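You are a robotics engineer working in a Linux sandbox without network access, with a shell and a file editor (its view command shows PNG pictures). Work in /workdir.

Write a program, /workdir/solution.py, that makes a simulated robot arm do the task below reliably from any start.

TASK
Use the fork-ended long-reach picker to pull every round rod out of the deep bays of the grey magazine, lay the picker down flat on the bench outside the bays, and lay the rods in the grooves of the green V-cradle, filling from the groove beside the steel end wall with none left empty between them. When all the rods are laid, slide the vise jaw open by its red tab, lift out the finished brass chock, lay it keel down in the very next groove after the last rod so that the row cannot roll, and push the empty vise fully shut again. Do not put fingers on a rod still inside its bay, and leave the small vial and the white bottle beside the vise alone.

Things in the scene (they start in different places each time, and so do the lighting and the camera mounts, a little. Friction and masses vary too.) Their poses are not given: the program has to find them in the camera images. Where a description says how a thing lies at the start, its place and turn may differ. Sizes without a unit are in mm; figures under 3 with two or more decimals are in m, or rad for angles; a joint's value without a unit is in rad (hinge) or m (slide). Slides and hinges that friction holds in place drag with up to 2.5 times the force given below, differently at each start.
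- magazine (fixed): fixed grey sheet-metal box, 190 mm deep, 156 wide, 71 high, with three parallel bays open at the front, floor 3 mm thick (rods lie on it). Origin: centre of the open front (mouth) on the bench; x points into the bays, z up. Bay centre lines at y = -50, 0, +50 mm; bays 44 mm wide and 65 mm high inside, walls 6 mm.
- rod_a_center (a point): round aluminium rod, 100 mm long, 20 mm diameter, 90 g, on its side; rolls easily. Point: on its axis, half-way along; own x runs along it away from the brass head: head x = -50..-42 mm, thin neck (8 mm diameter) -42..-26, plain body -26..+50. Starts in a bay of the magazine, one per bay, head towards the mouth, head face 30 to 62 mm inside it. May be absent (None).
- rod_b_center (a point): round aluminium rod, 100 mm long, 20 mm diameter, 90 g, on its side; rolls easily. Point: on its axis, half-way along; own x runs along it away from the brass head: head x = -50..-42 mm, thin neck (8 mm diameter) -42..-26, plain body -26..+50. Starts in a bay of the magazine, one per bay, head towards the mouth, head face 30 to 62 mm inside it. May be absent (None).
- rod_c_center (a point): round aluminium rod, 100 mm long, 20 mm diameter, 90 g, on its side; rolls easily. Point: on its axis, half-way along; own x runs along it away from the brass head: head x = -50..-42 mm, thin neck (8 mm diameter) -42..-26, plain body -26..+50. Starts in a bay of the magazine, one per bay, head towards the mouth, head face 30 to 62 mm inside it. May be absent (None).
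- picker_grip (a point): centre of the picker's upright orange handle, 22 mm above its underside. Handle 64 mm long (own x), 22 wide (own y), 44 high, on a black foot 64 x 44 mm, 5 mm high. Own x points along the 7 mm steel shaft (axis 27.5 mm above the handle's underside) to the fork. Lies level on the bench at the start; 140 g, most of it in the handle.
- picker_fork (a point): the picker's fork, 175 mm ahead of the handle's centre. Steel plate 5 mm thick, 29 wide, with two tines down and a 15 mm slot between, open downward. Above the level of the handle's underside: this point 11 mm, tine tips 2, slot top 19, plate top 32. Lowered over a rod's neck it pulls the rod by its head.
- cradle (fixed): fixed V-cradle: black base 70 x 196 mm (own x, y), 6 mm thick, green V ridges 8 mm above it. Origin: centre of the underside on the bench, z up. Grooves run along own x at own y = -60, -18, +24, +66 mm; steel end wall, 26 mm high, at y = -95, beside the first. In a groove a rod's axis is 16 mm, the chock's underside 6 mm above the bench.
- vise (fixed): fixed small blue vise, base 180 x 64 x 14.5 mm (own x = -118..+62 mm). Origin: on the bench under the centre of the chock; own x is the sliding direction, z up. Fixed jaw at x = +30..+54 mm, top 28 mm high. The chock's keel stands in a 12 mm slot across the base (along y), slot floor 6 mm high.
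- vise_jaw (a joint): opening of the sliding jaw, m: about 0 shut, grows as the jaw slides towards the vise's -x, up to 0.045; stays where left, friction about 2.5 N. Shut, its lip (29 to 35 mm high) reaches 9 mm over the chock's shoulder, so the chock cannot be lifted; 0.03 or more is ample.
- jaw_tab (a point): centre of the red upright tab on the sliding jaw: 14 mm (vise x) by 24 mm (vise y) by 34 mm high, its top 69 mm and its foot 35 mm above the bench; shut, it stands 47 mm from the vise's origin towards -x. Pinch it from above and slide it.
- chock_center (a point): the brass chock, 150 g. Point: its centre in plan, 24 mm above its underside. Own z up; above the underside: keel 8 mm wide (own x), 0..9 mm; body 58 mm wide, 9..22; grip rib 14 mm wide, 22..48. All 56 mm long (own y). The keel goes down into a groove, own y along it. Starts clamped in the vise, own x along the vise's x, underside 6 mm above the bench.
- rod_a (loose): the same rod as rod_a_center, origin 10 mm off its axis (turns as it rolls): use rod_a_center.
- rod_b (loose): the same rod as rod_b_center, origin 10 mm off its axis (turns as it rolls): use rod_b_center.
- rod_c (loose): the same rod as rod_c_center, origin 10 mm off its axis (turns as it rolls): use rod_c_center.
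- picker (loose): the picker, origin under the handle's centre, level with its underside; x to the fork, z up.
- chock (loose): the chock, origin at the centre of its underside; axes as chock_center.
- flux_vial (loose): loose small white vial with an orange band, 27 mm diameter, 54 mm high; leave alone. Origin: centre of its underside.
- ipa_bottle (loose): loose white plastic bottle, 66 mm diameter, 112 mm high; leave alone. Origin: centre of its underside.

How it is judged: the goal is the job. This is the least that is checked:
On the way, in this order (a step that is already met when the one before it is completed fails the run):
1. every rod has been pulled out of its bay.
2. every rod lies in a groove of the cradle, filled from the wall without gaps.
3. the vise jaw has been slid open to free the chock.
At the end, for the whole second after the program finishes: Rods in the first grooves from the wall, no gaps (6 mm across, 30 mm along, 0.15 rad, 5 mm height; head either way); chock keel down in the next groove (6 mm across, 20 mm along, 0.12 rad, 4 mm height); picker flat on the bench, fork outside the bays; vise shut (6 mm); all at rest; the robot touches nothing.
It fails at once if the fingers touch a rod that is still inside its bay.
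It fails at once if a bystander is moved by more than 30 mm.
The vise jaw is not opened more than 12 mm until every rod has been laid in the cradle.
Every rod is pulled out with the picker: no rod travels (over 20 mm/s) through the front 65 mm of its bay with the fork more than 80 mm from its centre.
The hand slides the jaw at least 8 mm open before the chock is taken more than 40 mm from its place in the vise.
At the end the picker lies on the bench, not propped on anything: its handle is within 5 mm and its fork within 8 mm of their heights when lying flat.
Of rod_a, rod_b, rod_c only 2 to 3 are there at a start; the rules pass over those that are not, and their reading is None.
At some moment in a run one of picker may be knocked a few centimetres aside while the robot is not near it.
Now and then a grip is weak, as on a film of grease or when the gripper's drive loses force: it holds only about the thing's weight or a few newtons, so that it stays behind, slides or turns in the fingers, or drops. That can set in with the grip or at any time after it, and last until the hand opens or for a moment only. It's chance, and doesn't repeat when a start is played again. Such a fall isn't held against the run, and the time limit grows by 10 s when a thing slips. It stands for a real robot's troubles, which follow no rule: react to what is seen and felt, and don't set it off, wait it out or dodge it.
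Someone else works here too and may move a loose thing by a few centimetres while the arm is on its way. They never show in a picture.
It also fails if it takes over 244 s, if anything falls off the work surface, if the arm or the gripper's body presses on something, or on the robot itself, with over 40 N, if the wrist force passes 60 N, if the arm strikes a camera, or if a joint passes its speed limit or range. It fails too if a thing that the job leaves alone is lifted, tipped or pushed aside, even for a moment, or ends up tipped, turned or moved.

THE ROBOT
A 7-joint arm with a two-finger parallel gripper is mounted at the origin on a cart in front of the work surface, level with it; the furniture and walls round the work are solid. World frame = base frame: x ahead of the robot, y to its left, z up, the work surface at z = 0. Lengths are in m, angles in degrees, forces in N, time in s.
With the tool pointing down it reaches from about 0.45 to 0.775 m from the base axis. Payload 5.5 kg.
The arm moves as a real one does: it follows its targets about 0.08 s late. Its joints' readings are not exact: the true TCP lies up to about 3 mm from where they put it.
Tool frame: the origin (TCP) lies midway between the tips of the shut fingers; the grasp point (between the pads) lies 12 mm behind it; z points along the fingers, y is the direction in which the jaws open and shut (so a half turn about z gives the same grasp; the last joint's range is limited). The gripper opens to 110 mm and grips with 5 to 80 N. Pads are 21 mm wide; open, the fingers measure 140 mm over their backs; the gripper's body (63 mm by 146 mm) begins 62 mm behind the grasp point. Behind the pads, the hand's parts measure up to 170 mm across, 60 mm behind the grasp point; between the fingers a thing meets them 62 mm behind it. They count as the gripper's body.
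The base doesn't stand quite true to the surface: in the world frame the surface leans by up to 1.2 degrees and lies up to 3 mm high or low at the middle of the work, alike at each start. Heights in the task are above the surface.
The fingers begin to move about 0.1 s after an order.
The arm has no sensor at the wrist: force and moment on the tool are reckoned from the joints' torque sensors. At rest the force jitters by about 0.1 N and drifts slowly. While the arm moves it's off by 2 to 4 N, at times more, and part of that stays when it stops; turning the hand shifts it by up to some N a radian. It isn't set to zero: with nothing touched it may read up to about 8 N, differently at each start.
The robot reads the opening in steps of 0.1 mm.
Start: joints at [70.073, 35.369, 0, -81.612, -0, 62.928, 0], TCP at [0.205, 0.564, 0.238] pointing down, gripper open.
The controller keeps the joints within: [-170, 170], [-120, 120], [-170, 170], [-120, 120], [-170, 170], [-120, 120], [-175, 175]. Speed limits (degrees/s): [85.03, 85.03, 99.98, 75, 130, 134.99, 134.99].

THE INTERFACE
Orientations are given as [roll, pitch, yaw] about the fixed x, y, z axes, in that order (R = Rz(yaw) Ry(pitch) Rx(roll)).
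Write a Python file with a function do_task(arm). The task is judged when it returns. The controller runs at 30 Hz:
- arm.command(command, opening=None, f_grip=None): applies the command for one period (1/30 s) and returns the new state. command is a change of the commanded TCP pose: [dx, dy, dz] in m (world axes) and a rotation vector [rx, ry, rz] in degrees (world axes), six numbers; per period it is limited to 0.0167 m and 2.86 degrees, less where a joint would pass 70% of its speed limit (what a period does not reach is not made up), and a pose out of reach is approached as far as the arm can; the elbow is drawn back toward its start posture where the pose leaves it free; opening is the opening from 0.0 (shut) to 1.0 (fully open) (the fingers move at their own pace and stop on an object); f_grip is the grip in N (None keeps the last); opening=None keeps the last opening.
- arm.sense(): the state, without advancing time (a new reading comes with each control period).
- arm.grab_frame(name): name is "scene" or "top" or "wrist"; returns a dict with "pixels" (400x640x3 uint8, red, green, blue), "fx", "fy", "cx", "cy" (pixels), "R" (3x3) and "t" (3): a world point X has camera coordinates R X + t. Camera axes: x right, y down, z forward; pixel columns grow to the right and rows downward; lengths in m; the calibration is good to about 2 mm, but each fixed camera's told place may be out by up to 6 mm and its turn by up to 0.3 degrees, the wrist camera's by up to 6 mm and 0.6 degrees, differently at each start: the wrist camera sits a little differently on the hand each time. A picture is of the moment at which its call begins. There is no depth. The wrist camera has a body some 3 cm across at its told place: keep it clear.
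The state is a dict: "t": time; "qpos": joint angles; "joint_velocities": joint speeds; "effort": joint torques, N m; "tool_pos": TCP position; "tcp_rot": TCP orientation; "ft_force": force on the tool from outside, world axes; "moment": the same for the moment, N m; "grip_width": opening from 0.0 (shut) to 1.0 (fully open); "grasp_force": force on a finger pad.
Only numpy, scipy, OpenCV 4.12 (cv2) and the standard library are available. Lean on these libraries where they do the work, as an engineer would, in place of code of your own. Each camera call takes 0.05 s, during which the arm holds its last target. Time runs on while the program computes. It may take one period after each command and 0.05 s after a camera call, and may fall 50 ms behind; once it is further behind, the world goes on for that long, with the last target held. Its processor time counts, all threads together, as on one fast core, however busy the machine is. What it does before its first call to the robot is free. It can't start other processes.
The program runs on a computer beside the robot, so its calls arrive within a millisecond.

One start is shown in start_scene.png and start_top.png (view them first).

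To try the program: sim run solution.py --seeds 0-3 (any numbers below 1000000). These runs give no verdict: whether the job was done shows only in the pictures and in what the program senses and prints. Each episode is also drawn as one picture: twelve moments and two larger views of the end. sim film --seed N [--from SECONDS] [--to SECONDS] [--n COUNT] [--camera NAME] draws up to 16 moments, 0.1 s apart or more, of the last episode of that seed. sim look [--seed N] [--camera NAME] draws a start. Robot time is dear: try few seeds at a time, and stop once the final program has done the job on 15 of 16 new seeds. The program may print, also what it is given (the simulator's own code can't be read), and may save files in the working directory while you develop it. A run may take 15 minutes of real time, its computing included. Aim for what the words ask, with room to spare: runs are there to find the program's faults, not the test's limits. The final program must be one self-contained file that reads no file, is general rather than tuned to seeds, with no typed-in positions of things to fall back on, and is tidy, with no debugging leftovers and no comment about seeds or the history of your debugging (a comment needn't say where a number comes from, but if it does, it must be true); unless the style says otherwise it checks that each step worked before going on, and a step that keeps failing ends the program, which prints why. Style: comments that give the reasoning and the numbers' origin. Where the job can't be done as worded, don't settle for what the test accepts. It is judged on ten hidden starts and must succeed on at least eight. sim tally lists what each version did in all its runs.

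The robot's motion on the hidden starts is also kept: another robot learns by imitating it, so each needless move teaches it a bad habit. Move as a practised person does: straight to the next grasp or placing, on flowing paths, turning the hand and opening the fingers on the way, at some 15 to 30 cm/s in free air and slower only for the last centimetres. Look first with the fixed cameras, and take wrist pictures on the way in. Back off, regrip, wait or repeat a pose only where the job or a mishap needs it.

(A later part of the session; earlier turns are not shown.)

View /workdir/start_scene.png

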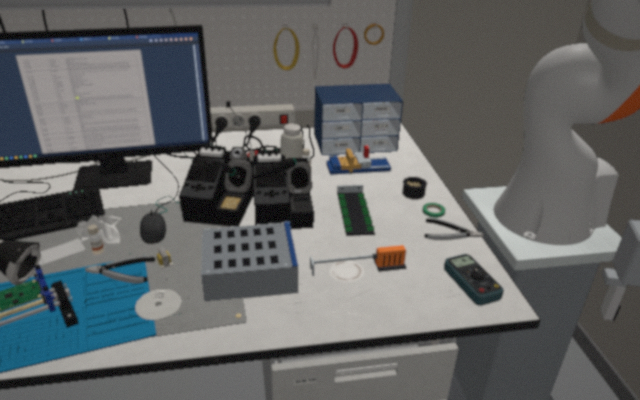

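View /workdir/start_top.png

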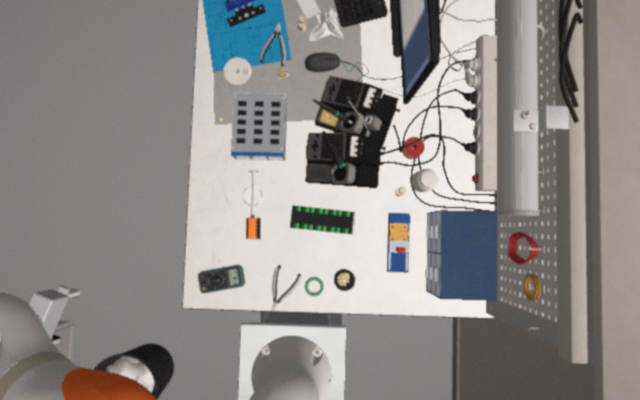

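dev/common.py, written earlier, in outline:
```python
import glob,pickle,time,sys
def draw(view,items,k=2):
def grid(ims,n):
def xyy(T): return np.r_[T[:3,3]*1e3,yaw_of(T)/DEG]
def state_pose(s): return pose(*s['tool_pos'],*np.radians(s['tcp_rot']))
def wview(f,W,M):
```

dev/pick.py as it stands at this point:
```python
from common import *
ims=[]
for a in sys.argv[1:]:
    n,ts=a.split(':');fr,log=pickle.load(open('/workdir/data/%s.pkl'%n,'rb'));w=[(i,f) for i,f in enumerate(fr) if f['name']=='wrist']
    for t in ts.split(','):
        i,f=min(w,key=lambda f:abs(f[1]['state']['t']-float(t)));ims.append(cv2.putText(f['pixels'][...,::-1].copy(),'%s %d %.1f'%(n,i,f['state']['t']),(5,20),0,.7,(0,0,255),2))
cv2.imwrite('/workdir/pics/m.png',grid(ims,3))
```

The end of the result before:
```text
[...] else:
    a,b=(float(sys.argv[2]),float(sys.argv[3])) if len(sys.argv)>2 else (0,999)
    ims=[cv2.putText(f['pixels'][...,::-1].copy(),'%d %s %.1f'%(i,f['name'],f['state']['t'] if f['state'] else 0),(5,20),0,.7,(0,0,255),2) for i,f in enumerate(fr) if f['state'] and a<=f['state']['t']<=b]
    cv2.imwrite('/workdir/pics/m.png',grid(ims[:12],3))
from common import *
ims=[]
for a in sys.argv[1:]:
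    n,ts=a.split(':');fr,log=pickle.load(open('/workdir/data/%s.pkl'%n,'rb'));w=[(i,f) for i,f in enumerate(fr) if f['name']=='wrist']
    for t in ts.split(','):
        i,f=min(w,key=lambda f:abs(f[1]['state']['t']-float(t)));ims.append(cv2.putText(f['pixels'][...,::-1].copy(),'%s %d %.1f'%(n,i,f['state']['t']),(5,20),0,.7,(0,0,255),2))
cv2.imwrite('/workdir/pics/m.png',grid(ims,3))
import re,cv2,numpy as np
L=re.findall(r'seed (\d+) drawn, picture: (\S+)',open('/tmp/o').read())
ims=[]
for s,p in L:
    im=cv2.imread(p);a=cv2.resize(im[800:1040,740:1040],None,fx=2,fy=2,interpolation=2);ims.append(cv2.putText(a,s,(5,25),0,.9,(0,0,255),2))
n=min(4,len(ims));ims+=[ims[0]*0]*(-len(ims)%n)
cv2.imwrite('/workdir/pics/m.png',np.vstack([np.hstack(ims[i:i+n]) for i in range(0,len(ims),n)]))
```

```bash
cd /workdir/dev; cat > /tmp/g.py <<'E'
from common import *
for n in ['keep%d'%i for i in range(6)]+['k6','k7','k9']:
    fr,log=pickle.load(open('/workdir/data/%s.pkl'%n,'rb'))
    seg=[];out=[]
    for s,c,o,f in log+[(0,0,1,0)]:
        if o==0: seg.append((s['t'],s['grip_width']*110,s['grasp_force'],f))
        elif seg:
            a=np.array(seg)[12:];seg=[]
            if len(a)>3: out.append('%.0f: w%.1f-%.1f g%.1f-%.1f'%(a[0,0],a[:,1].min(),a[:,1].max(),a[:,2].min(),a[:,2].max()))
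    print(n,' | '.join(out))
E
PYTHONPATH=. python3 /tmp/g.py; grep -n "in hand" /tmp/o_inj1 | head -70
```

View /workdir/start_top.png

```text
9:      in hand 6.4 [ 0.06  0.82  0.49 -0.1  -1.3   0.58] 0.85
10:      in hand 7.0 [ 0.03 -0.06  0.36 -0.03  0.55  0.1 ] 0.89
11:      in hand 8.3 [-0.19 -0.14  0.88 -0.14  2.26  0.38] 0.87
12:      in hand 8.6 [ 0.96  0.06 -5.23 -0.13 -1.15  0.21] 0.87
19:      in hand 14.6 [-0.47  0.72  0.39 -0.38 -0.06  0.69] 0.68
20:      in hand 16.0 [-0.33  0.79 -0.1  -0.23 -1.4   0.55] 0.86
21:      in hand 17.4 [-0.57  0.65  0.97 -0.45  1.54  0.93] 0.86
22:      in hand 17.7 [-0.47  0.68  0.56 -0.41  0.23  0.75] 0.87
29:      in hand 27.4 [-0.22  0.81 -0.29 -0.17 -1.35  0.43] 0.85
30:      in hand 28.0 [ 0.07 -0.02  0.11 -0.    0.13  0.03] 0.86
31:      in hand 29.2 [ 0.03 -0.05  0.2   0.02  0.47  0.12] 0.87
33:      in hand 31.4 [ 0.05 -0.02  0.15  0.    0.22  0.05] 0.88
34:      in hand 32.0 [ 0.06 -0.03  0.11  0.    0.19  0.05] 0.86
35:      in hand 33.3 [-0.03 -0.13  0.78 -0.15  1.7   0.3 ] 0.87
36:      in hand 33.6 [-0.07 -0.05  0.17 -0.05  0.46  0.1 ] 0.87
38:      in hand 35.9 [ 0.39  0.01  0.19  0.23 -0.91 -0.15] 0.84
39:      in hand 36.5 [-0.22  0.07 -0.72 -0.05 -0.54 -0.07] 0.87
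40:      in hand 37.6 [-0.27  0.06 -0.77 -0.06 -0.45 -0.07] 0.88
42:      in hand 39.6 [ 0.17 -0.16  0.28 -0.06  0.06  0.05] 0.86
43:      in hand 40.3 [-0.26  0.08 -0.81 -0.03 -0.61 -0.07] 0.87
47:      in hand 45.4 [-0.43  1.01 -0.49  0.   -0.11 -0.03] 1.0
53:      in hand 51.0 [-0.19  0.69  0.08  0.   -0.93  0.03] 0.96
66:      in hand 58.6 [-0.47  1.09 -1.22 -0.    0.56 -0.02] 0.82
138:      in hand 6.1 [-0.24 -0.02  0.44 -0.37  0.6   0.11] 0.96
139:      in hand 7.3 [-0.26  0.03  0.34 -0.34  0.57  0.11] 0.96
140:      in hand 8.4 [-0.25 -0.02  0.36 -0.34  0.66  0.13] 0.95
149:      in hand 17.6 [-0.16  0.01  0.82 -0.36  0.44  0.05] 0.96
150:      in hand 18.3 [-0.16 -0.01  0.78 -0.34  0.48  0.08] 0.95
151:      in hand 19.6 [-0.23 -0.03  0.83 -0.33  0.89  0.18] 0.95
153:      in hand 21.9 [-0.14  0.01  0.86 -0.32  0.47  0.07] 0.96
154:      in hand 22.5 [-0.13  0.01  0.83 -0.34  0.43  0.06] 0.95
155:      in hand 23.6 [-0.17 -0.01  0.91 -0.31  0.67  0.12] 0.94
157:      in hand 25.8 [-0.15  0.03  0.81 -0.32  0.44  0.07] 0.96
158:      in hand 26.5 [-0.14 -0.01  0.89 -0.32  0.54  0.08] 0.95
166:      in hand 37.7 [-0.88  0.41 -1.29 -0.    0.32 -0.02] 0.91
181:      in hand 6.0 [-0.19  0.    0.69 -0.41  0.65  0.19] 0.93
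182:      in hand 6.6 [-0.15 -0.01  0.69 -0.38  0.55  0.18] 0.95
183:      in hand 7.8 [-0.35 -0.01  0.59 -0.4   1.17  0.31] 0.94
184:      in hand 8.1 [-0.2  -0.01  0.72 -0.39  0.75  0.22] 0.92
186:      in hand 10.4 [ -3.31   0.4  -30.3    0.15  -9.21  -0.65] 0.67
193:      in hand 17.0 [-0.16  0.07  0.27 -0.4  -0.03  0.01] 0.91
194:      in hand 17.4 [-0.14  0.07  0.32 -0.42 -0.01  0.01] 0.91
195:      in hand 18.0 [-0.12  0.05  0.38 -0.39  0.08  0.04] 0.92
197:      in hand 18.9 [-0.12  0.06  0.37 -0.39  0.05  0.03] 0.92
198:      in hand 19.8 [-0.07  0.04  0.41 -0.4   0.08  0.04] 0.92
199:      in hand 20.9 [-0.04  0.01  0.45 -0.36  0.11  0.06] 0.93
201:      in hand 23.0 [-0.03  0.02  0.52 -0.38  0.16  0.05] 0.92
202:      in hand 23.6 [-0.11  0.05  0.36 -0.4   0.05  0.04] 0.92
207:      in hand 29.0 [-0.89  0.47 -1.67 -0.    1.23  0.3 ] 0.9
216:      in hand 6.3 [-0.37  0.1  -0.45 -0.27 -0.85 -0.04] 0.9
217:      in hand 6.9 [-0.36  0.11 -0.46 -0.25 -0.91 -0.06] 0.9
218:      in hand 8.1 [-0.5   0.04 -0.27 -0.29 -0.01  0.12] 0.89
219:      in hand 8.4 [-0.4   0.09 -0.43 -0.26 -0.7  -0.  ] 0.89
225:      in hand 15.7 [-0.39  0.1  -0.5  -0.26 -0.85 -0.04] 0.9
226:      in hand 16.5 [-0.34  0.11 -0.45 -0.23 -0.85 -0.03] 0.9
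227:      in hand 17.6 [-0.31  0.06 -0.36 -0.23 -0.75 -0.01] 0.9
229:      in hand 19.7 [-0.29  0.06 -0.26 -0.29 -0.7  -0.02] 0.9
230:      in hand 20.3 [-0.28  0.08 -0.48 -0.21 -1.01 -0.04] 0.9
231:      in hand 21.4 [-0.29  0.05 -0.36 -0.23 -0.79 -0.02] 0.9
233:      in hand 23.4 [-0.27  0.04 -0.26 -0.24 -0.7   0.  ] 0.9
234:      in hand 24.1 [-0.35  0.09 -0.43 -0.22 -0.79 -0.01] 0.9
238:      in hand 29.2 [  4.38   0.64   5.7    0.   -23.64   0.47] 0.18
Traceback (most recent call last):
  File "/tmp/g.py", line 1, in <module>
    from common import *
  File "/workdir/dev/common.py", line 3, in <module>
    exec(compile(src,'src','exec'))
    ~~~~^^^^^^^^^^^^^^^^^^^^^^^^^^^
  File "src", line 6, in <module>
    im=cv2.resize((np.clip(view.rgb*0.75,0,1)*255).astype('u1')[...,::-1],None,fx=k,fy=k,interpolation=cv2.INTER_CUBIC)
    ^^^^^^
ModuleNotFoundError: No module named 'cv2'
```

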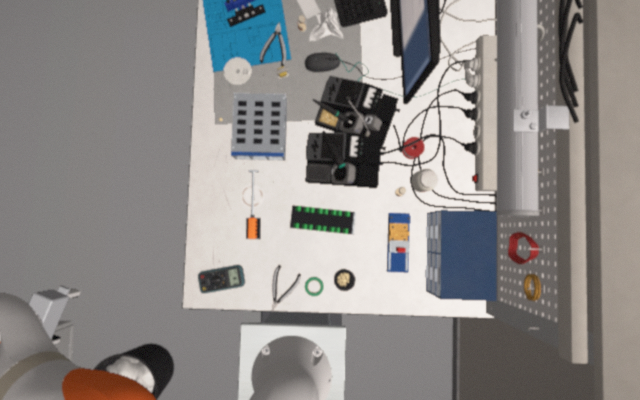

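```bash
cd /workdir/dev; cp /tmp/g.py g.py; python3 g.py; python3 pick.py k6:6.4,8.3,17.4,28,33.3 k9:8.1
```

View /workdir/pics/m.png

```text
keep0 6: w21.9-21.9 g12.5-20.0
keep1 6: w21.9-21.9 g9.0-20.0 | 19: w19.4-19.7 g9.0-20.0 | 25: w19.4-19.7 g9.0-20.0 | 31: w13.9-13.9 g9.0-9.0 | 34: w13.7-13.9 g9.0-25.0 | 40: w13.9-13.9 g9.0-9.0
keep2 6: w21.9-21.9 g9.0-20.0 | 20: w21.9-21.9 g9.0-20.0 | 31: w21.9-21.9 g9.0-19.9 | 43: w21.9-21.9 g9.0-19.9 | 54: w21.9-21.9 g8.9-19.9
keep3 6: w21.9-21.9 g9.0-20.0 | 23: w19.4-19.7 g9.0-20.0 | 28: w19.4-19.7 g9.0-20.0 | 34: w19.4-19.7 g9.0-20.0 | 40: w13.9-13.9 g9.0-9.0 | 43: w13.8-13.9 g9.0-25.0 | 49: w13.9-13.9 g9.0-9.0
keep4 6: w21.9-21.9 g9.0-20.0 | 19: w19.4-19.7 g9.0-20.0 | 24: w19.4-19.7 g9.0-20.0 | 30: w13.9-13.9 g9.0-9.0 | 34: w8.3-13.8 g0.0-16.4 | 36: w13.8-13.9 g9.0-24.9 | 42: w13.9-13.9 g9.0-9.0
keep5 
k6 7: w21.9-21.9 g20.0-20.0 | 15: w21.9-21.9 g9.0-20.0 | 28: w21.9-21.9 g9.0-20.0 | 44: w19.4-19.4 g20.0-20.0 | 50: w19.4-19.7 g9.0-20.0 | 57: w19.4-19.7 g9.0-20.0
k7 6: w21.9-21.9 g20.0-20.0 | 9: w21.5-21.5 g20.0-20.0 | 18: w21.9-21.9 g9.0-20.0 | 30: w19.4-19.4 g20.0-20.0 | 36: w19.4-19.7 g9.0-20.0
k9 7: w21.9-21.9 g20.0-20.0 | 16: w21.9-21.9 g9.0-20.0 | 28: w19.2-20.2 g19.1-21.3 | 29: w19.8-20.9 g8.3-19.1
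```

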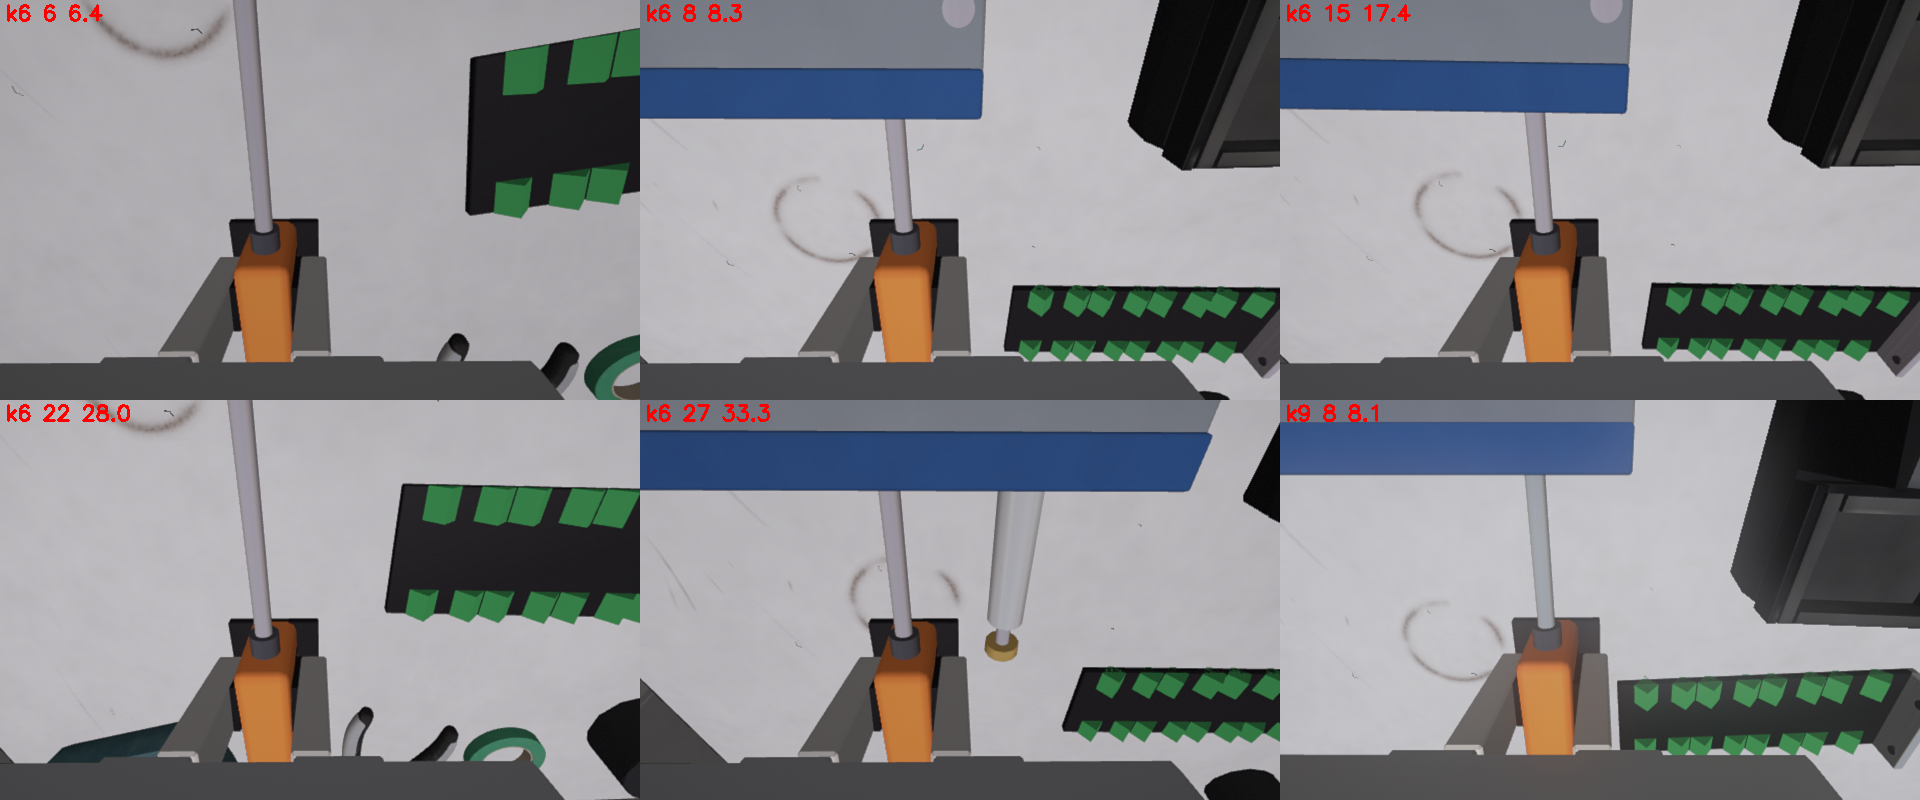

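```bash
cd /workdir/dev; cat > ph.py <<'E'
from common import *
HANDLE=[PICKER[0],PICKER[-2],PICKER[-1]]
SHORT=[PICKER[0],(cylinder((39,172),3.5,27.5),None),PICKER[-2],PICKER[-1]]
COL=[PICKER[0],(cylinder((39,172),3.5,27.5),None),PICKER[-2],(PICKER[-1][0],'dark')]
for n in ['keep1','keep2','keep3','keep4','k6','k7','k9']:
    fr,log=pickle.load(open('/workdir/data/%s.pkl'%n,'rb'))
    W,M=replay(fr,5)
    groups=[];last=None
    for f in fr:
        if f['name']!='wrist':continue
        if abs(f['state']['grip_width']*110-21.9)<.2:
            if last is None: groups.append([])
            groups[-1].append(f);last=1
        else: last=None
    for g in groups:
        if len(g)<3: continue
        print(n,[round(f['state']['t'],1) for f in g])
        for name,shape,s0,s1 in (('lock',PICKER,(10,2,3,1,.3,2),(10,0,10,0,6,0)),('handle',SHORT,(3,2,1,1,.3,2),(10,0,10,0,6,0)),('collar',COL,(3,2,1,1,.3,2),(10,0,10,0,6,0))):
            out=[]
            for i,f in enumerate(g):
                v=wview(f,W,M).without(W.fixture('magazine'),MAGAZINE_HULL)
                if i==0:
                    h=v.hand; yaw=yaw_of(h)+np.pi; lean=np.arcsin(-h[2,0])
                    T=pose(h[0,3],h[1,3],0,yaw=yaw)@pose(x=-.008)
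                    T,sh=refine(v,shape,T,s0,14);T,sh=refine(v,shape,T,s0,5);ref=inv(v.hand)@T
                T,sh=refine(v,shape,v.hand@ref,s1,14);T,sh=refine(v,shape,T,s1,5)
                G=inv(v.hand)@T
                if i==0: G0=G
                d=inv(G0)@G
                out.append('%5.1f'%((d@FORK-FORK)[2,3]*1e3))
            print('  %-7s'%name,*out,round(sh,2))
E
python3 ph.py
```

```text
keep1 [5.4, 6.2, 7.1, 9.8, 10.5, 11.4, 14.3, 14.7]
  lock      0.0  -0.0  -0.2  -0.3  -0.5  -0.2  -0.4  -0.3 0.87
  handle   -0.0  -0.4   0.0  -0.0  -1.1   0.1  -0.1   0.2 0.77
  collar   -0.0  -0.0  -0.2   0.1  -0.3  -0.1  -0.0  -0.1 0.68
keep2 [6.2, 6.8, 7.8, 10.6]
  lock     -0.0  -0.0   0.0  10.6 0.85
  handle   -0.0  -1.2  -0.1   7.7 0.78
  collar    0.0  -0.2  -0.5  13.2 0.61
keep2 [19.3, 19.8, 20.1, 22.3]
  lock     -0.0   2.5   2.5   2.5 0.79
  handle    0.0   3.6   4.1   4.5 0.74
  collar   -0.0   0.6   1.2   0.3 0.64
keep2 [31.0, 31.5, 31.8, 34.0]
  lock     -0.0  -0.1  -0.1   0.0 0.86
  handle   -0.0  -1.6  -2.1  -1.7 0.79
  collar   -0.0   0.0   0.0  -0.2 0.62
keep2 [42.6, 43.1, 43.4, 45.6]
  lock     -0.0  -0.1  -0.1   0.0 0.86
  handle    0.0   0.2  -1.7  -2.2 0.76
  collar   -0.0   0.0   0.0  -0.2 0.62
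keep2 [54.2, 54.7, 55.0, 57.2]
  lock     -0.0  -0.1  -0.1  -0.0 0.83
  handle   -0.0   0.0  -0.2   0.2 0.75
  collar   -0.0  -0.0  -0.0  -0.2 0.61
keep3 [6.1, 6.7, 7.5, 10.1, 10.8, 11.7, 14.5, 15.2, 16.1, 18.8, 19.4]
  lock      0.0   0.0   0.0   0.0  -0.0  -0.2   0.0  -0.0  -0.1  -0.1   0.1 0.89
  handle    0.0   0.3  -0.0   0.5   0.6   0.5   0.2   0.2  -0.0   0.8   0.7 0.81
  collar   -0.0  -0.3  -0.0   0.2   0.2   0.1   0.0   0.2   0.5   0.1   0.1 0.73
keep4 [5.7, 6.5, 7.3, 10.0, 10.7, 11.6, 14.3, 15.0]
  lock     -0.0  -1.4  -1.5  -0.2  -0.2  -0.6   0.2   0.4 0.95
  handle   -0.0   0.4   0.9   4.4   3.0   2.3   4.5   2.5 0.89
  collar   -0.0  -2.2  -2.0   2.0   0.0   0.2   1.9   0.5 0.74
k6 [6.4, 7.0, 8.3]
  lock     -0.0   0.0  -0.7 0.87
  handle   -0.0   0.1   0.1 0.81
  collar    0.0   0.2   0.3 0.74
k6 [14.6, 16.0, 17.4, 17.7]
  lock      0.0   1.4   0.4   0.4 0.86
  handle    0.0   0.7   1.3   0.9 0.81
  collar    0.0   0.2   0.4   0.2 0.74
k6 [27.4, 28.0, 29.2, 31.4, 32.0, 33.3, 33.6, 35.9, 36.5, 37.6, 39.6, 40.3]
  lock      0.0   0.1  -0.3   0.0   0.1  -0.5  -0.5  -0.4  -0.0  -0.1  -0.2   0.1 0.88
  handle   -0.0   0.1   0.7   0.6   0.2   1.1   1.0   1.2   0.6   1.1   1.3   0.5 0.84
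  collar   -0.0   0.1   0.2   0.2   0.1   0.4   0.3   0.1   0.2  -0.2   0.3   0.2 0.65
k7 [6.1, 7.3, 8.4]
  lock      0.0   0.1  -0.2 0.96
  handle    0.0   0.7   0.6 0.92
  collar   -0.0   0.1   0.2 0.69
k7 [17.6, 18.3, 19.6, 21.9, 22.5, 23.6, 25.8, 26.5]
  lock      0.0  -0.0  -0.5   0.1  -0.1  -0.2   0.1  -0.1 0.95
  handle   -0.0   0.3   0.3   0.5   0.4   0.4   0.6   0.3 0.9
  collar    0.0  -0.0   0.5   0.8   0.4   0.7   0.7   0.5 0.68
k9 [6.3, 6.9, 8.1, 8.4]
  lock     -0.0  -0.0  -0.3  -0.3 0.87
  handle    0.0   0.2  -0.0  -0.1 0.9
  collar   -0.0  -0.4  -0.6  -0.3 0.67
k9 [15.7, 16.5, 17.6, 19.7, 20.3, 21.4, 23.4, 24.1]
  lock     -0.0   0.0  -0.2  -0.1   0.1  -0.2  -0.1   0.1 0.9
  handle   -0.0   0.0   0.2   0.4   0.3   0.4   0.4   0.6 0.91
  collar   -0.0   0.1  -0.5  -0.0   0.1   0.1   0.5   0.7 0.68
```

```bash
cd /workdir/dev; cat > g.py <<'E'
from common import *
for n in ['keep1','keep2','keep3','keep4']:
    fr,log=pickle.load(open('/workdir/data/%s.pkl'%n,'rb'))
    k=0;fs=[]
    for s,c,o,f in log:
        k=k+1 if o==0 else 0
        fs.append(f)
        if k>8 and s['grasp_force']<0.8*min(fs[-6:]): print(n,'%.2f'%s['t'],'z%.1f w%.1f g%.1f'%(s['tool_pos'][2]*1e3,s['grip_width']*110,s['grasp_force']),f,s['ft_force'])
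fr,log=pickle.load(open('/workdir/data/k6.pkl','rb'))
for s,c,o,f in log:
    if 44<s['t']<46.6: print('%.2f'%s['t'],'z%.1f w%.1f g%.1f'%(s['tool_pos'][2]*1e3,s['grip_width']*110,s['grasp_force']),o,f,s['ft_force'])
E
python3 g.py; sed -n 40,135p /tmp/o_inj1 | cut -c1-200
```

```text
keep1 35.45 z74.2 w13.8 g15.2 25.0 [ 3.16  0.82 -3.77]
keep1 35.48 z74.2 w13.9 g10.4 25.0 [ 3.49 -0.67 -3.92]
keep1 35.52 z74.2 w13.9 g9.5 25.0 [ 4.23 -0.79 -4.84]
keep2 19.47 z15.8 w21.9 g15.2 20.0 [-1.67 -3.59 -1.98]
keep2 19.50 z16.3 w21.9 g9.4 20.0 [-2.21 -3.19 -1.04]
keep2 19.53 z17.1 w21.9 g8.4 20.0 [-2.26 -3.58 -3.51]
keep4 33.51 z37.8 w13.8 g17.0 25.0 [-0.66 -0.09 -4.87]
keep4 33.54 z38.9 w13.8 g16.4 25.0 [-2.04  0.76 -4.66]
keep4 33.58 z40.5 w13.8 g16.2 25.0 [-0.36  0.87 -4.15]
keep4 33.61 z42.6 w13.8 g16.2 25.0 [ 0.94 -0.47 -3.22]
keep4 33.64 z45.2 w13.8 g16.2 25.0 [-0.57 -0.51 -4.24]
keep4 33.67 z48.1 w13.8 g16.2 25.0 [ 0.69 -2.19 -4.51]
keep4 33.71 z51.2 w13.8 g16.2 25.0 [ 0.24 -1.77 -1.9 ]
keep4 33.74 z54.4 w13.7 g16.2 25.0 [-0.44 -0.18 -3.02]
keep4 33.77 z57.7 w13.4 g16.1 25.0 [ 1.47  1.01 -3.39]
keep4 33.81 z61.0 w8.3 g0.0 25.0 [-0.18  0.37 -2.93]
44.02 z9.2 w19.4 g20.0 0.0 20.0 [ 0.66 -2.8  -1.98]
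44.05 z11.8 w19.4 g20.0 0.0 20.0 [ 1.1  -0.18 -3.22]
44.08 z14.8 w19.4 g20.0 0.0 20.0 [ 1.61  0.69 -3.85]
44.12 z18.3 w19.4 g20.0 0.0 20.0 [-1.15 -0.38 -1.96]
44.15 z22.1 w19.4 g20.0 0.0 20.0 [ 1.01  0.74 -0.88]
44.18 z26.0 w19.4 g20.0 0.0 20.0 [ 0.05  0.3  -1.13]
44.22 z29.9 w19.4 g20.0 0.0 20.0 [1.14 1.8  0.26]
44.25 z33.9 w19.4 g20.0 0.0 20.0 [ 1.03  0.55 -2.01]
44.28 z37.5 w19.4 g20.0 0.0 20.0 [ 0.7   2.12 -2.16]
44.32 z41.0 w19.4 g20.0 0.0 20.0 [ 0.3   2.64 -0.83]
44.35 z44.0 w19.4 g20.0 0.0 20.0 [1.6  0.69 0.71]
44.38 z46.5 w19.4 g20.0 0.0 20.0 [ 1.65  2.8  -0.75]
44.42 z48.3 w19.4 g20.0 0.0 20.0 [ 1.81  2.03 -0.45]
44.45 z49.6 w19.4 g20.0 0.0 20.0 [ 2.04  3.5  -0.1 ]
44.48 z50.5 w19.4 g20.0 0.0 20.0 [1.68 1.69 0.65]
44.52 z50.9 w19.4 g20.0 0.0 20.0 [ 1.18  1.57 -0.02]
44.55 z51.1 w19.4 g20.0 0.0 20.0 [1.59 1.51 1.47]
44.58 z51.2 w19.4 g20.0 0.0 20.0 [ 0.22 -0.32 -0.75]
44.62 z51.3 w19.4 g20.0 0.0 20.0 [ 1.72  1.44 -1.23]
44.65 z51.4 w19.4 g20.0 0.0 20.0 [-0.39  0.09 -1.27]
44.68 z51.4 w19.4 g20.0 0.0 20.0 [ 0.46 -0.23  0.02]
44.72 z51.4 w19.4 g20.0 0.0 20.0 [0.85 0.23 0.14]
44.75 z51.5 w19.4 g20.0 0.0 20.0 [-0.12 -1.44 -1.01]
44.78 z51.5 w19.4 g20.0 0.0 20.0 [ 1.81  0.78 -0.5 ]
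44.82 z51.5 w19.4 g20.0 0.0 20.0 [ 1.38  2.05 -1.  ]
44.85 z51.5 w19.4 g20.0 0.0 20.0 [ 2.12 -0.35 -2.13]
44.88 z51.6 w19.4 g20.0 0.0 20.0 [ 0.84 -0.18  0.01]
44.92 z51.6 w19.4 g20.0 0.0 20.0 [ 1.39 -0.57 -0.21]
44.95 z51.6 w19.4 g20.0 0.0 20.0 [0.64 1.13 1.11]
44.98 z51.6 w19.4 g20.0 0.0 20.0 [ 0.33  0.19 -0.34]
45.02 z51.7 w19.4 g20.0 0.0 20.0 [ 1.87  1.5  -0.16]
45.05 z51.7 w19.4 g20.0 0.0 20.0 [ 0.01 -0.97 -1.89]
45.08 z51.7 w19.4 g20.0 0.0 20.0 [ 0.38  1.16 -0.07]
45.12 z51.7 w19.4 g20.0 0.0 20.0 [ 0.73 -0.46 -0.44]
45.15 z51.8 w19.4 g20.0 0.0 20.0 [ 1.46  2.73 -0.04]
45.18 z51.8 w19.4 g20.0 0.0 20.0 [ 1.74 -0.52 -0.92]
45.22 z51.8 w19.4 g20.0 0.0 20.0 [ 0.89 -0.32 -0.79]
45.25 z51.8 w19.4 g20.0 0.0 20.0 [ 0.26 -1.48 -0.72]
45.28 z51.9 w19.4 g20.0 0.0 20.0 [ 0.76 -1.12 -2.29]
45.32 z51.9 w19.4 g20.0 0.0 20.0 [-1.28 -3.86  1.02]
45.35 z51.9 w19.4 g20.0 0.0 20.0 [-0.77 -2.46  0.18]
45.43 z51.9 w19.4 g20.0 0.0 20.0 [ 0.78 -1.46 -0.07]
45.47 z51.8 w19.4 g20.0 0.19999999999999998 20.0 [ 0.53 -0.68  0.03]
45.50 z51.7 w19.4 g20.0 0.19999999999999998 20.0 [-0.58 -0.07  1.43]
45.53 z51.3 w19.4 g20.0 0.19999999999999998 20.0 [-0.09 -0.7   0.52]
45.57 z50.7 w20.8 g0.0 0.19999999999999998 20.0 [ 0.37 -0.96  2.17]
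45.60 z49.7 w21.3 g0.0 0.19999999999999998 20.0 [1.49 0.08 1.9 ]
45.63 z48.3 w21.7 g0.0 0.19999999999999998 20.0 [ 1.17  1.14 -0.23]
45.67 z46.4 w21.9 g0.0 0.0 20.0 [0.4  2.03 2.31]
45.70 z44.1 w21.9 g0.0 0.0 20.0 [0.95 0.71 2.32]
45.73 z41.4 w22.0 g0.0 0.0 20.0 [-0.05 -0.38  0.64]
45.77 z38.6 w17.2 g0.0 0.0 20.0 [ 0.87 -0.96 -0.29]
45.80 z35.7 w9.1 g0.0 0.0 9.0 [-0.99 -1.2  -0.09]
45.83 z32.8 w4.5 g0.0 0.2727272727272727 9.0 [ 1.92 -0.57  0.68]
45.87 z30.0 w2.2 g0.0 0.2727272727272727 9.0 [ 1.2   0.54 -0.82]
45.90 z27.4 w1.1 g4.9 0.2727272727272727 9.0 [-0.66 -0.65  7.45]
45.93 z25.4 w0.7 g19.6 0.2727272727272727 9.0 [ -2.52 -16.58  35.34]
45.97 z23.9 w0.4 g23.2 0.2727272727272727 9.0 [ -3.55 -32.43  28.72]
46.00 z23.9 w0.4 g12.6 0.2727272727272727 9.0 [ -2.01 -21.83  13.72]
46.03 z24.7 w0.9 g11.4 0.2727272727272727 9.0 [ -1.61 -17.31  16.29]
46.07 z25.3 w1.7 g11.6 0.2727272727272727 9.0 [ -2.66 -16.57  16.21]
46.10 z25.5 w2.0 g11.8 0.2727272727272727 9.0 [ -3.53 -17.16  16.04]
46.13 z25.7 w1.5 g11.9 0.2727272727272727 9.0 [ -6.61 -18.24  16.34]
46.17 z25.8 w0.4 g14.6 0.2727272727272727 9.0 [ -7.58 -16.08  19.72]
46.20 z25.9 w1.0 g12.0 0.2727272727272727 9.0 [ -6.46 -15.01  16.48]
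46.23 z25.9 w2.5 g12.1 0.2727272727272727 9.0 [ -4.92 -17.94  15.94]
46.27 z26.0 w3.5 g12.1 0.2727272727272727 9.0 [ -4.1  -17.82  16.15]
46.30 z26.0 w4.0 g12.1 0.2727272727272727 9.0 [ -4.6  -17.45  16.03]
46.33 z26.0 w4.2 g12.0 0.2727272727272727 9.0 [ -4.52 -17.52  16.25]
46.37 z26.0 w4.2 g12.1 0.2727272727272727 9.0 [ -4.71 -17.27  16.28]
46.40 z26.0 w4.2 g12.1 0.2727272727272727 9.0 [ -4.68 -17.38  15.99]
46.43 z26.0 w4.2 g12.1 0.2727272727272727 9.0 [ -4.74 -17.36  16.  ]
46.47 z26.0 w4.2 g12.0 0.2727272727272727 9.0 [ -4.53 -17.3   15.85]
46.50 z26.0 w4.3 g12.0 0.2727272727272727 9.0 [ -4.79 -16.96  15.64]
46.53 z26.2 w4.6 g12.1 0.2727272727272727 9.0 [ -5.14 -17.48  14.93]
46.57 z26.7 w5.5 g12.4 0.2727272727272727 9.0 [ -4.7  -17.63  16.14]
      in hand 37.6 [-0.27  0.06 -0.77 -0.06 -0.45 -0.07] 0.88
    head 0.38282502
      in hand 39.6 [ 0.17 -0.16  0.28 -0.06  0.06  0.05] 0.86
      in hand 40.3 [-0.26  0.08 -0.81 -0.03 -0.61 -0.07] 0.87
      picker share 62 (array([-3,  3]), np.float64(0.9604652975836108))
      rods 42.7 0 set() [-61.6 -50.7  10.   -0.5] [-61.2  -2.9  10.   -0. ] [-62.3  56.9  10.    2.4]
    INJECT rod 1.57 45.35
      in hand 45.4 [-0.43  1.01 -0.49  0.   -0.11 -0.03] 1.0
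    At 45.8 s, laying a rod: it slipped out of the fingers.
    At 46.2 s, laying a rod: the hand met 26 N.
      picker share 98 (array([-1,  0]), np.float64(0.05481776807989378))
    track scene [-109.79  191.42    0.03   45.09] [-92.99 140.27   0.03  40.3 ]
      rods 48.4 1 {0} [ -3. -60.  16.   0.] [-61.4  -2.9  10.   -0.1] [-62.7  56.8  10.    2.5]
      in hand 51.0 [-0.19  0.69  0.08  0.   -0.93  0.03] 0.96
    touched 51.65 [-0.19 -0.02 17.78]
      rods 52.1 1 {0, 2} [ -3. -60.  16.   0.] [ -3.1 -12.3  35.1   0.6] [-63.   56.9  10.    2.6]
    At 52.1 s, laying a rod: the rod does not lie in its groove.
      picker share 0 (array([0., 0.]), 0.0)
    track scene [-109.74  191.42    0.03   45.07] [-110.15  191.47    0.03   45.13]
      rods 53.0 1 {2} [-6.6  4.1 15.9 -0.1] [ -4.5 -18.3  15.9   0.5] [-63.   56.9  10.    2.6]
    moved 52.9667 [429.43 -81.39  16.    -4.87] 0.021012606805536047
      picker share 0 (array([0., 0.]), 0.0)
    track scene [-109.8   191.44    0.03   45.11] [-109.74  191.42    0.03   45.07]
      rods 53.7 1 {2} [-7.3  4.1 15.9 -0.2] [ -4.3 -18.4  15.9   0.4] [-63.   56.9  10.    2.6]
      picker share 84 (array([-5, -2]), np.float64(0.8907716008169311))
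      rods 55.5 2 {0, 1} [-7.3  4.1 15.9 -0.2] [ -4.3 -18.4  15.9   0.4] [-62.8  56.6  10.    2.5]
      in hand 58.6 [-0.47  1.09 -1.22 -0.    0.56 -0.02] 0.82
      rods 60.2 2 set() [-5.8  5.5 15.9 -0.1] [ -4.5 -18.3  15.9   0. ] [ -3.1 -60.1  15.9   0.2]
      picker share 0 (array([0., 0.]), 0.0)
    track scene [-109.75  191.35    0.03   45.07] [-110.1   191.46    0.03   45.14]
      rods 60.7 0 set() [-6.9  3.7 15.9 -0.1] [ -4.4 -18.6  15.9   0.3] [ -2.9 -60.2  15.9   0.1]
    wedge 62.325 [ 0.   -0.01 15.18]
    wedge 63.2583 [ 0.17 -0.21 15.18]
    wedge 64.1917 [ 0.34 -0.34 15.18]
    wedge 65.125 [ 0.5  -0.49 15.17]
    wedge 66.0583 [ 0.67 -0.62 15.16]
    wedge 67.025 [ 0.83 -0.78 15.12]
    wedge 67.9583 [ 1.06 -0.96 15.13]
    wedge 68.925 [ 1.24 -1.13 15.1 ]
    At 69.6 s, laying a rod: there is no room for the fingers beside the rod.
      picker share 0 (array([0., 0.]), 0.0)
    track scene [-109.81  191.5     0.03   45.12] [-109.75  191.35    0.03   45.07]
      rods 70.7 0 set() [-6.7  3.6 15.9  0. ] [ -2.8 -18.4  15.9  -0.1] [ -2.8 -60.1  15.9   0. ]
    wedge 72.4083 [-0.01 -0.02 15.17]
    wedge 73.3417 [ 0.17 -0.2  15.18]
    wedge 74.275 [ 0.33 -0.33 15.17]
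    wedge 75.2417 [ 0.5  -0.49 15.12]
    wedge 76.2083 [ 0.74 -0.68 15.1 ]
    wedge 77.1417 [ 0.98 -0.86 15.13]
    wedge 78.1083 [ 1.16 -1.03 15.09]
    wedge 79.0417 [ 1.4  -1.19 15.12]
    At 79.7 s, laying a rod: there is no room for the fingers beside the rod.
      picker share 0 (array([0., 0.]), 0.0)
    track scene [-109.73  191.5     0.03   45.12] [-109.81  191.5     0.03   45.12]
      rods 80.8 0 set() [-5.1  3.3 18.1  0.3] [ -1.2 -18.4  15.9  -0. ] [ -2.8 -60.1  15.9   0.1]
    wedge 82.875 [ 0.02 -0.07 12.76]
    wedge 83.8083 [ 0.32 -0.37 12.83]
    wedge 84.775 [ 0.54 -0.56 12.8 ]
    wedge 85.7417 [ 0.78 -0.77 12.79]
    wedge 86.7083 [ 1.03 -0.98 12.78]
    wedge 87.675 [ 1.28 -1.18 12.78]
    wedge 88.6417 [ 1.53 -1.37 12.76]
    wedge 89.6083 [ 1.78 -1.57 12.77]
    At 90.2 s, laying a rod: there is no room for the fingers beside the rod.
      picker share 0 (array([0., 0.]), 0.0)
    track scene [-109.78  191.43    0.03   45.08] [-109.73  191.5     0.03   45.12]
      rods 91.4 0 set() [-5.2  3.4 17.9  0.4] [  0.9 -18.3  15.9   0. ] [ -2.8 -60.1  15.9  -0. ]
    wedge 93.4417 [ 0.01 -0.08 12.96]
    wedge 94.4083 [ 0.31 -0.4  12.98]
    wedge 95.375 [ 0.59 -0.62 12.98]
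    wedge 96.3417 [ 0.86 -0.83 12.98]
    wedge 97.3083 [ 1.11 -1.02 12.98]
    wedge 98.275 [ 1.36 -1.23 12.97]
    wedge 99.2417 [ 1.61 -1.42 12.97]
    wedge 100.2083 [ 1.86 -1.61 12.97]
    At 100.8 s, laying a rod: there is no room for the fingers beside the rod.
      picker share 0 (array([0., 0.]), 0.0)
    track scene [-109.75  191.5     0.03   45.1 ] [-109.78  191.43    0.03   45.08]
      rods 102.0 0 set() [-5.2  3.4 17.9  0.3] [  0.8 -18.2  15.9   0. ] [ -2.8 -60.1  15.9  -0. ]
    wedge 104.0417 [ 0.   -0.07 12.95]
    wedge 105.0083 [ 0.3  -0.39 12.97]
    wedge 105.975 [ 0.57 -0.61 12.97]
    wedge 106.9417 [ 0.84 -0.81 12.98]
    wedge 107.9083 [ 1.08 -1.   12.97]
    wedge 108.875 [ 1.35 -1.2  12.97]
    wedge 109.8417 [ 1.58 -1.4  12.96]
    wedge 110.8083 [ 1.84 -1.58 12.96]
    At 111.4 s, laying a rod: there is no room for the fingers beside the rod.
    Stopped: laying a rod: there is no room for the fingers beside the rod (5 tries).
    /workdir/data/run_918896.pkl t=112.3
seed 7: ran (43.12 s, 0.27 s of it while the program computed)
  peaks (forces smoothed over 0.04 s; joint_speed as a share of its limit): {'wrist_N': 20.96, 'joint_speed': 0.55}; upsets: ['picker knocked at 30.9 s']
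  printed:
    bay 0 4 0.95
    bay 1 4 0.94
    bay 2 4 0.97
```

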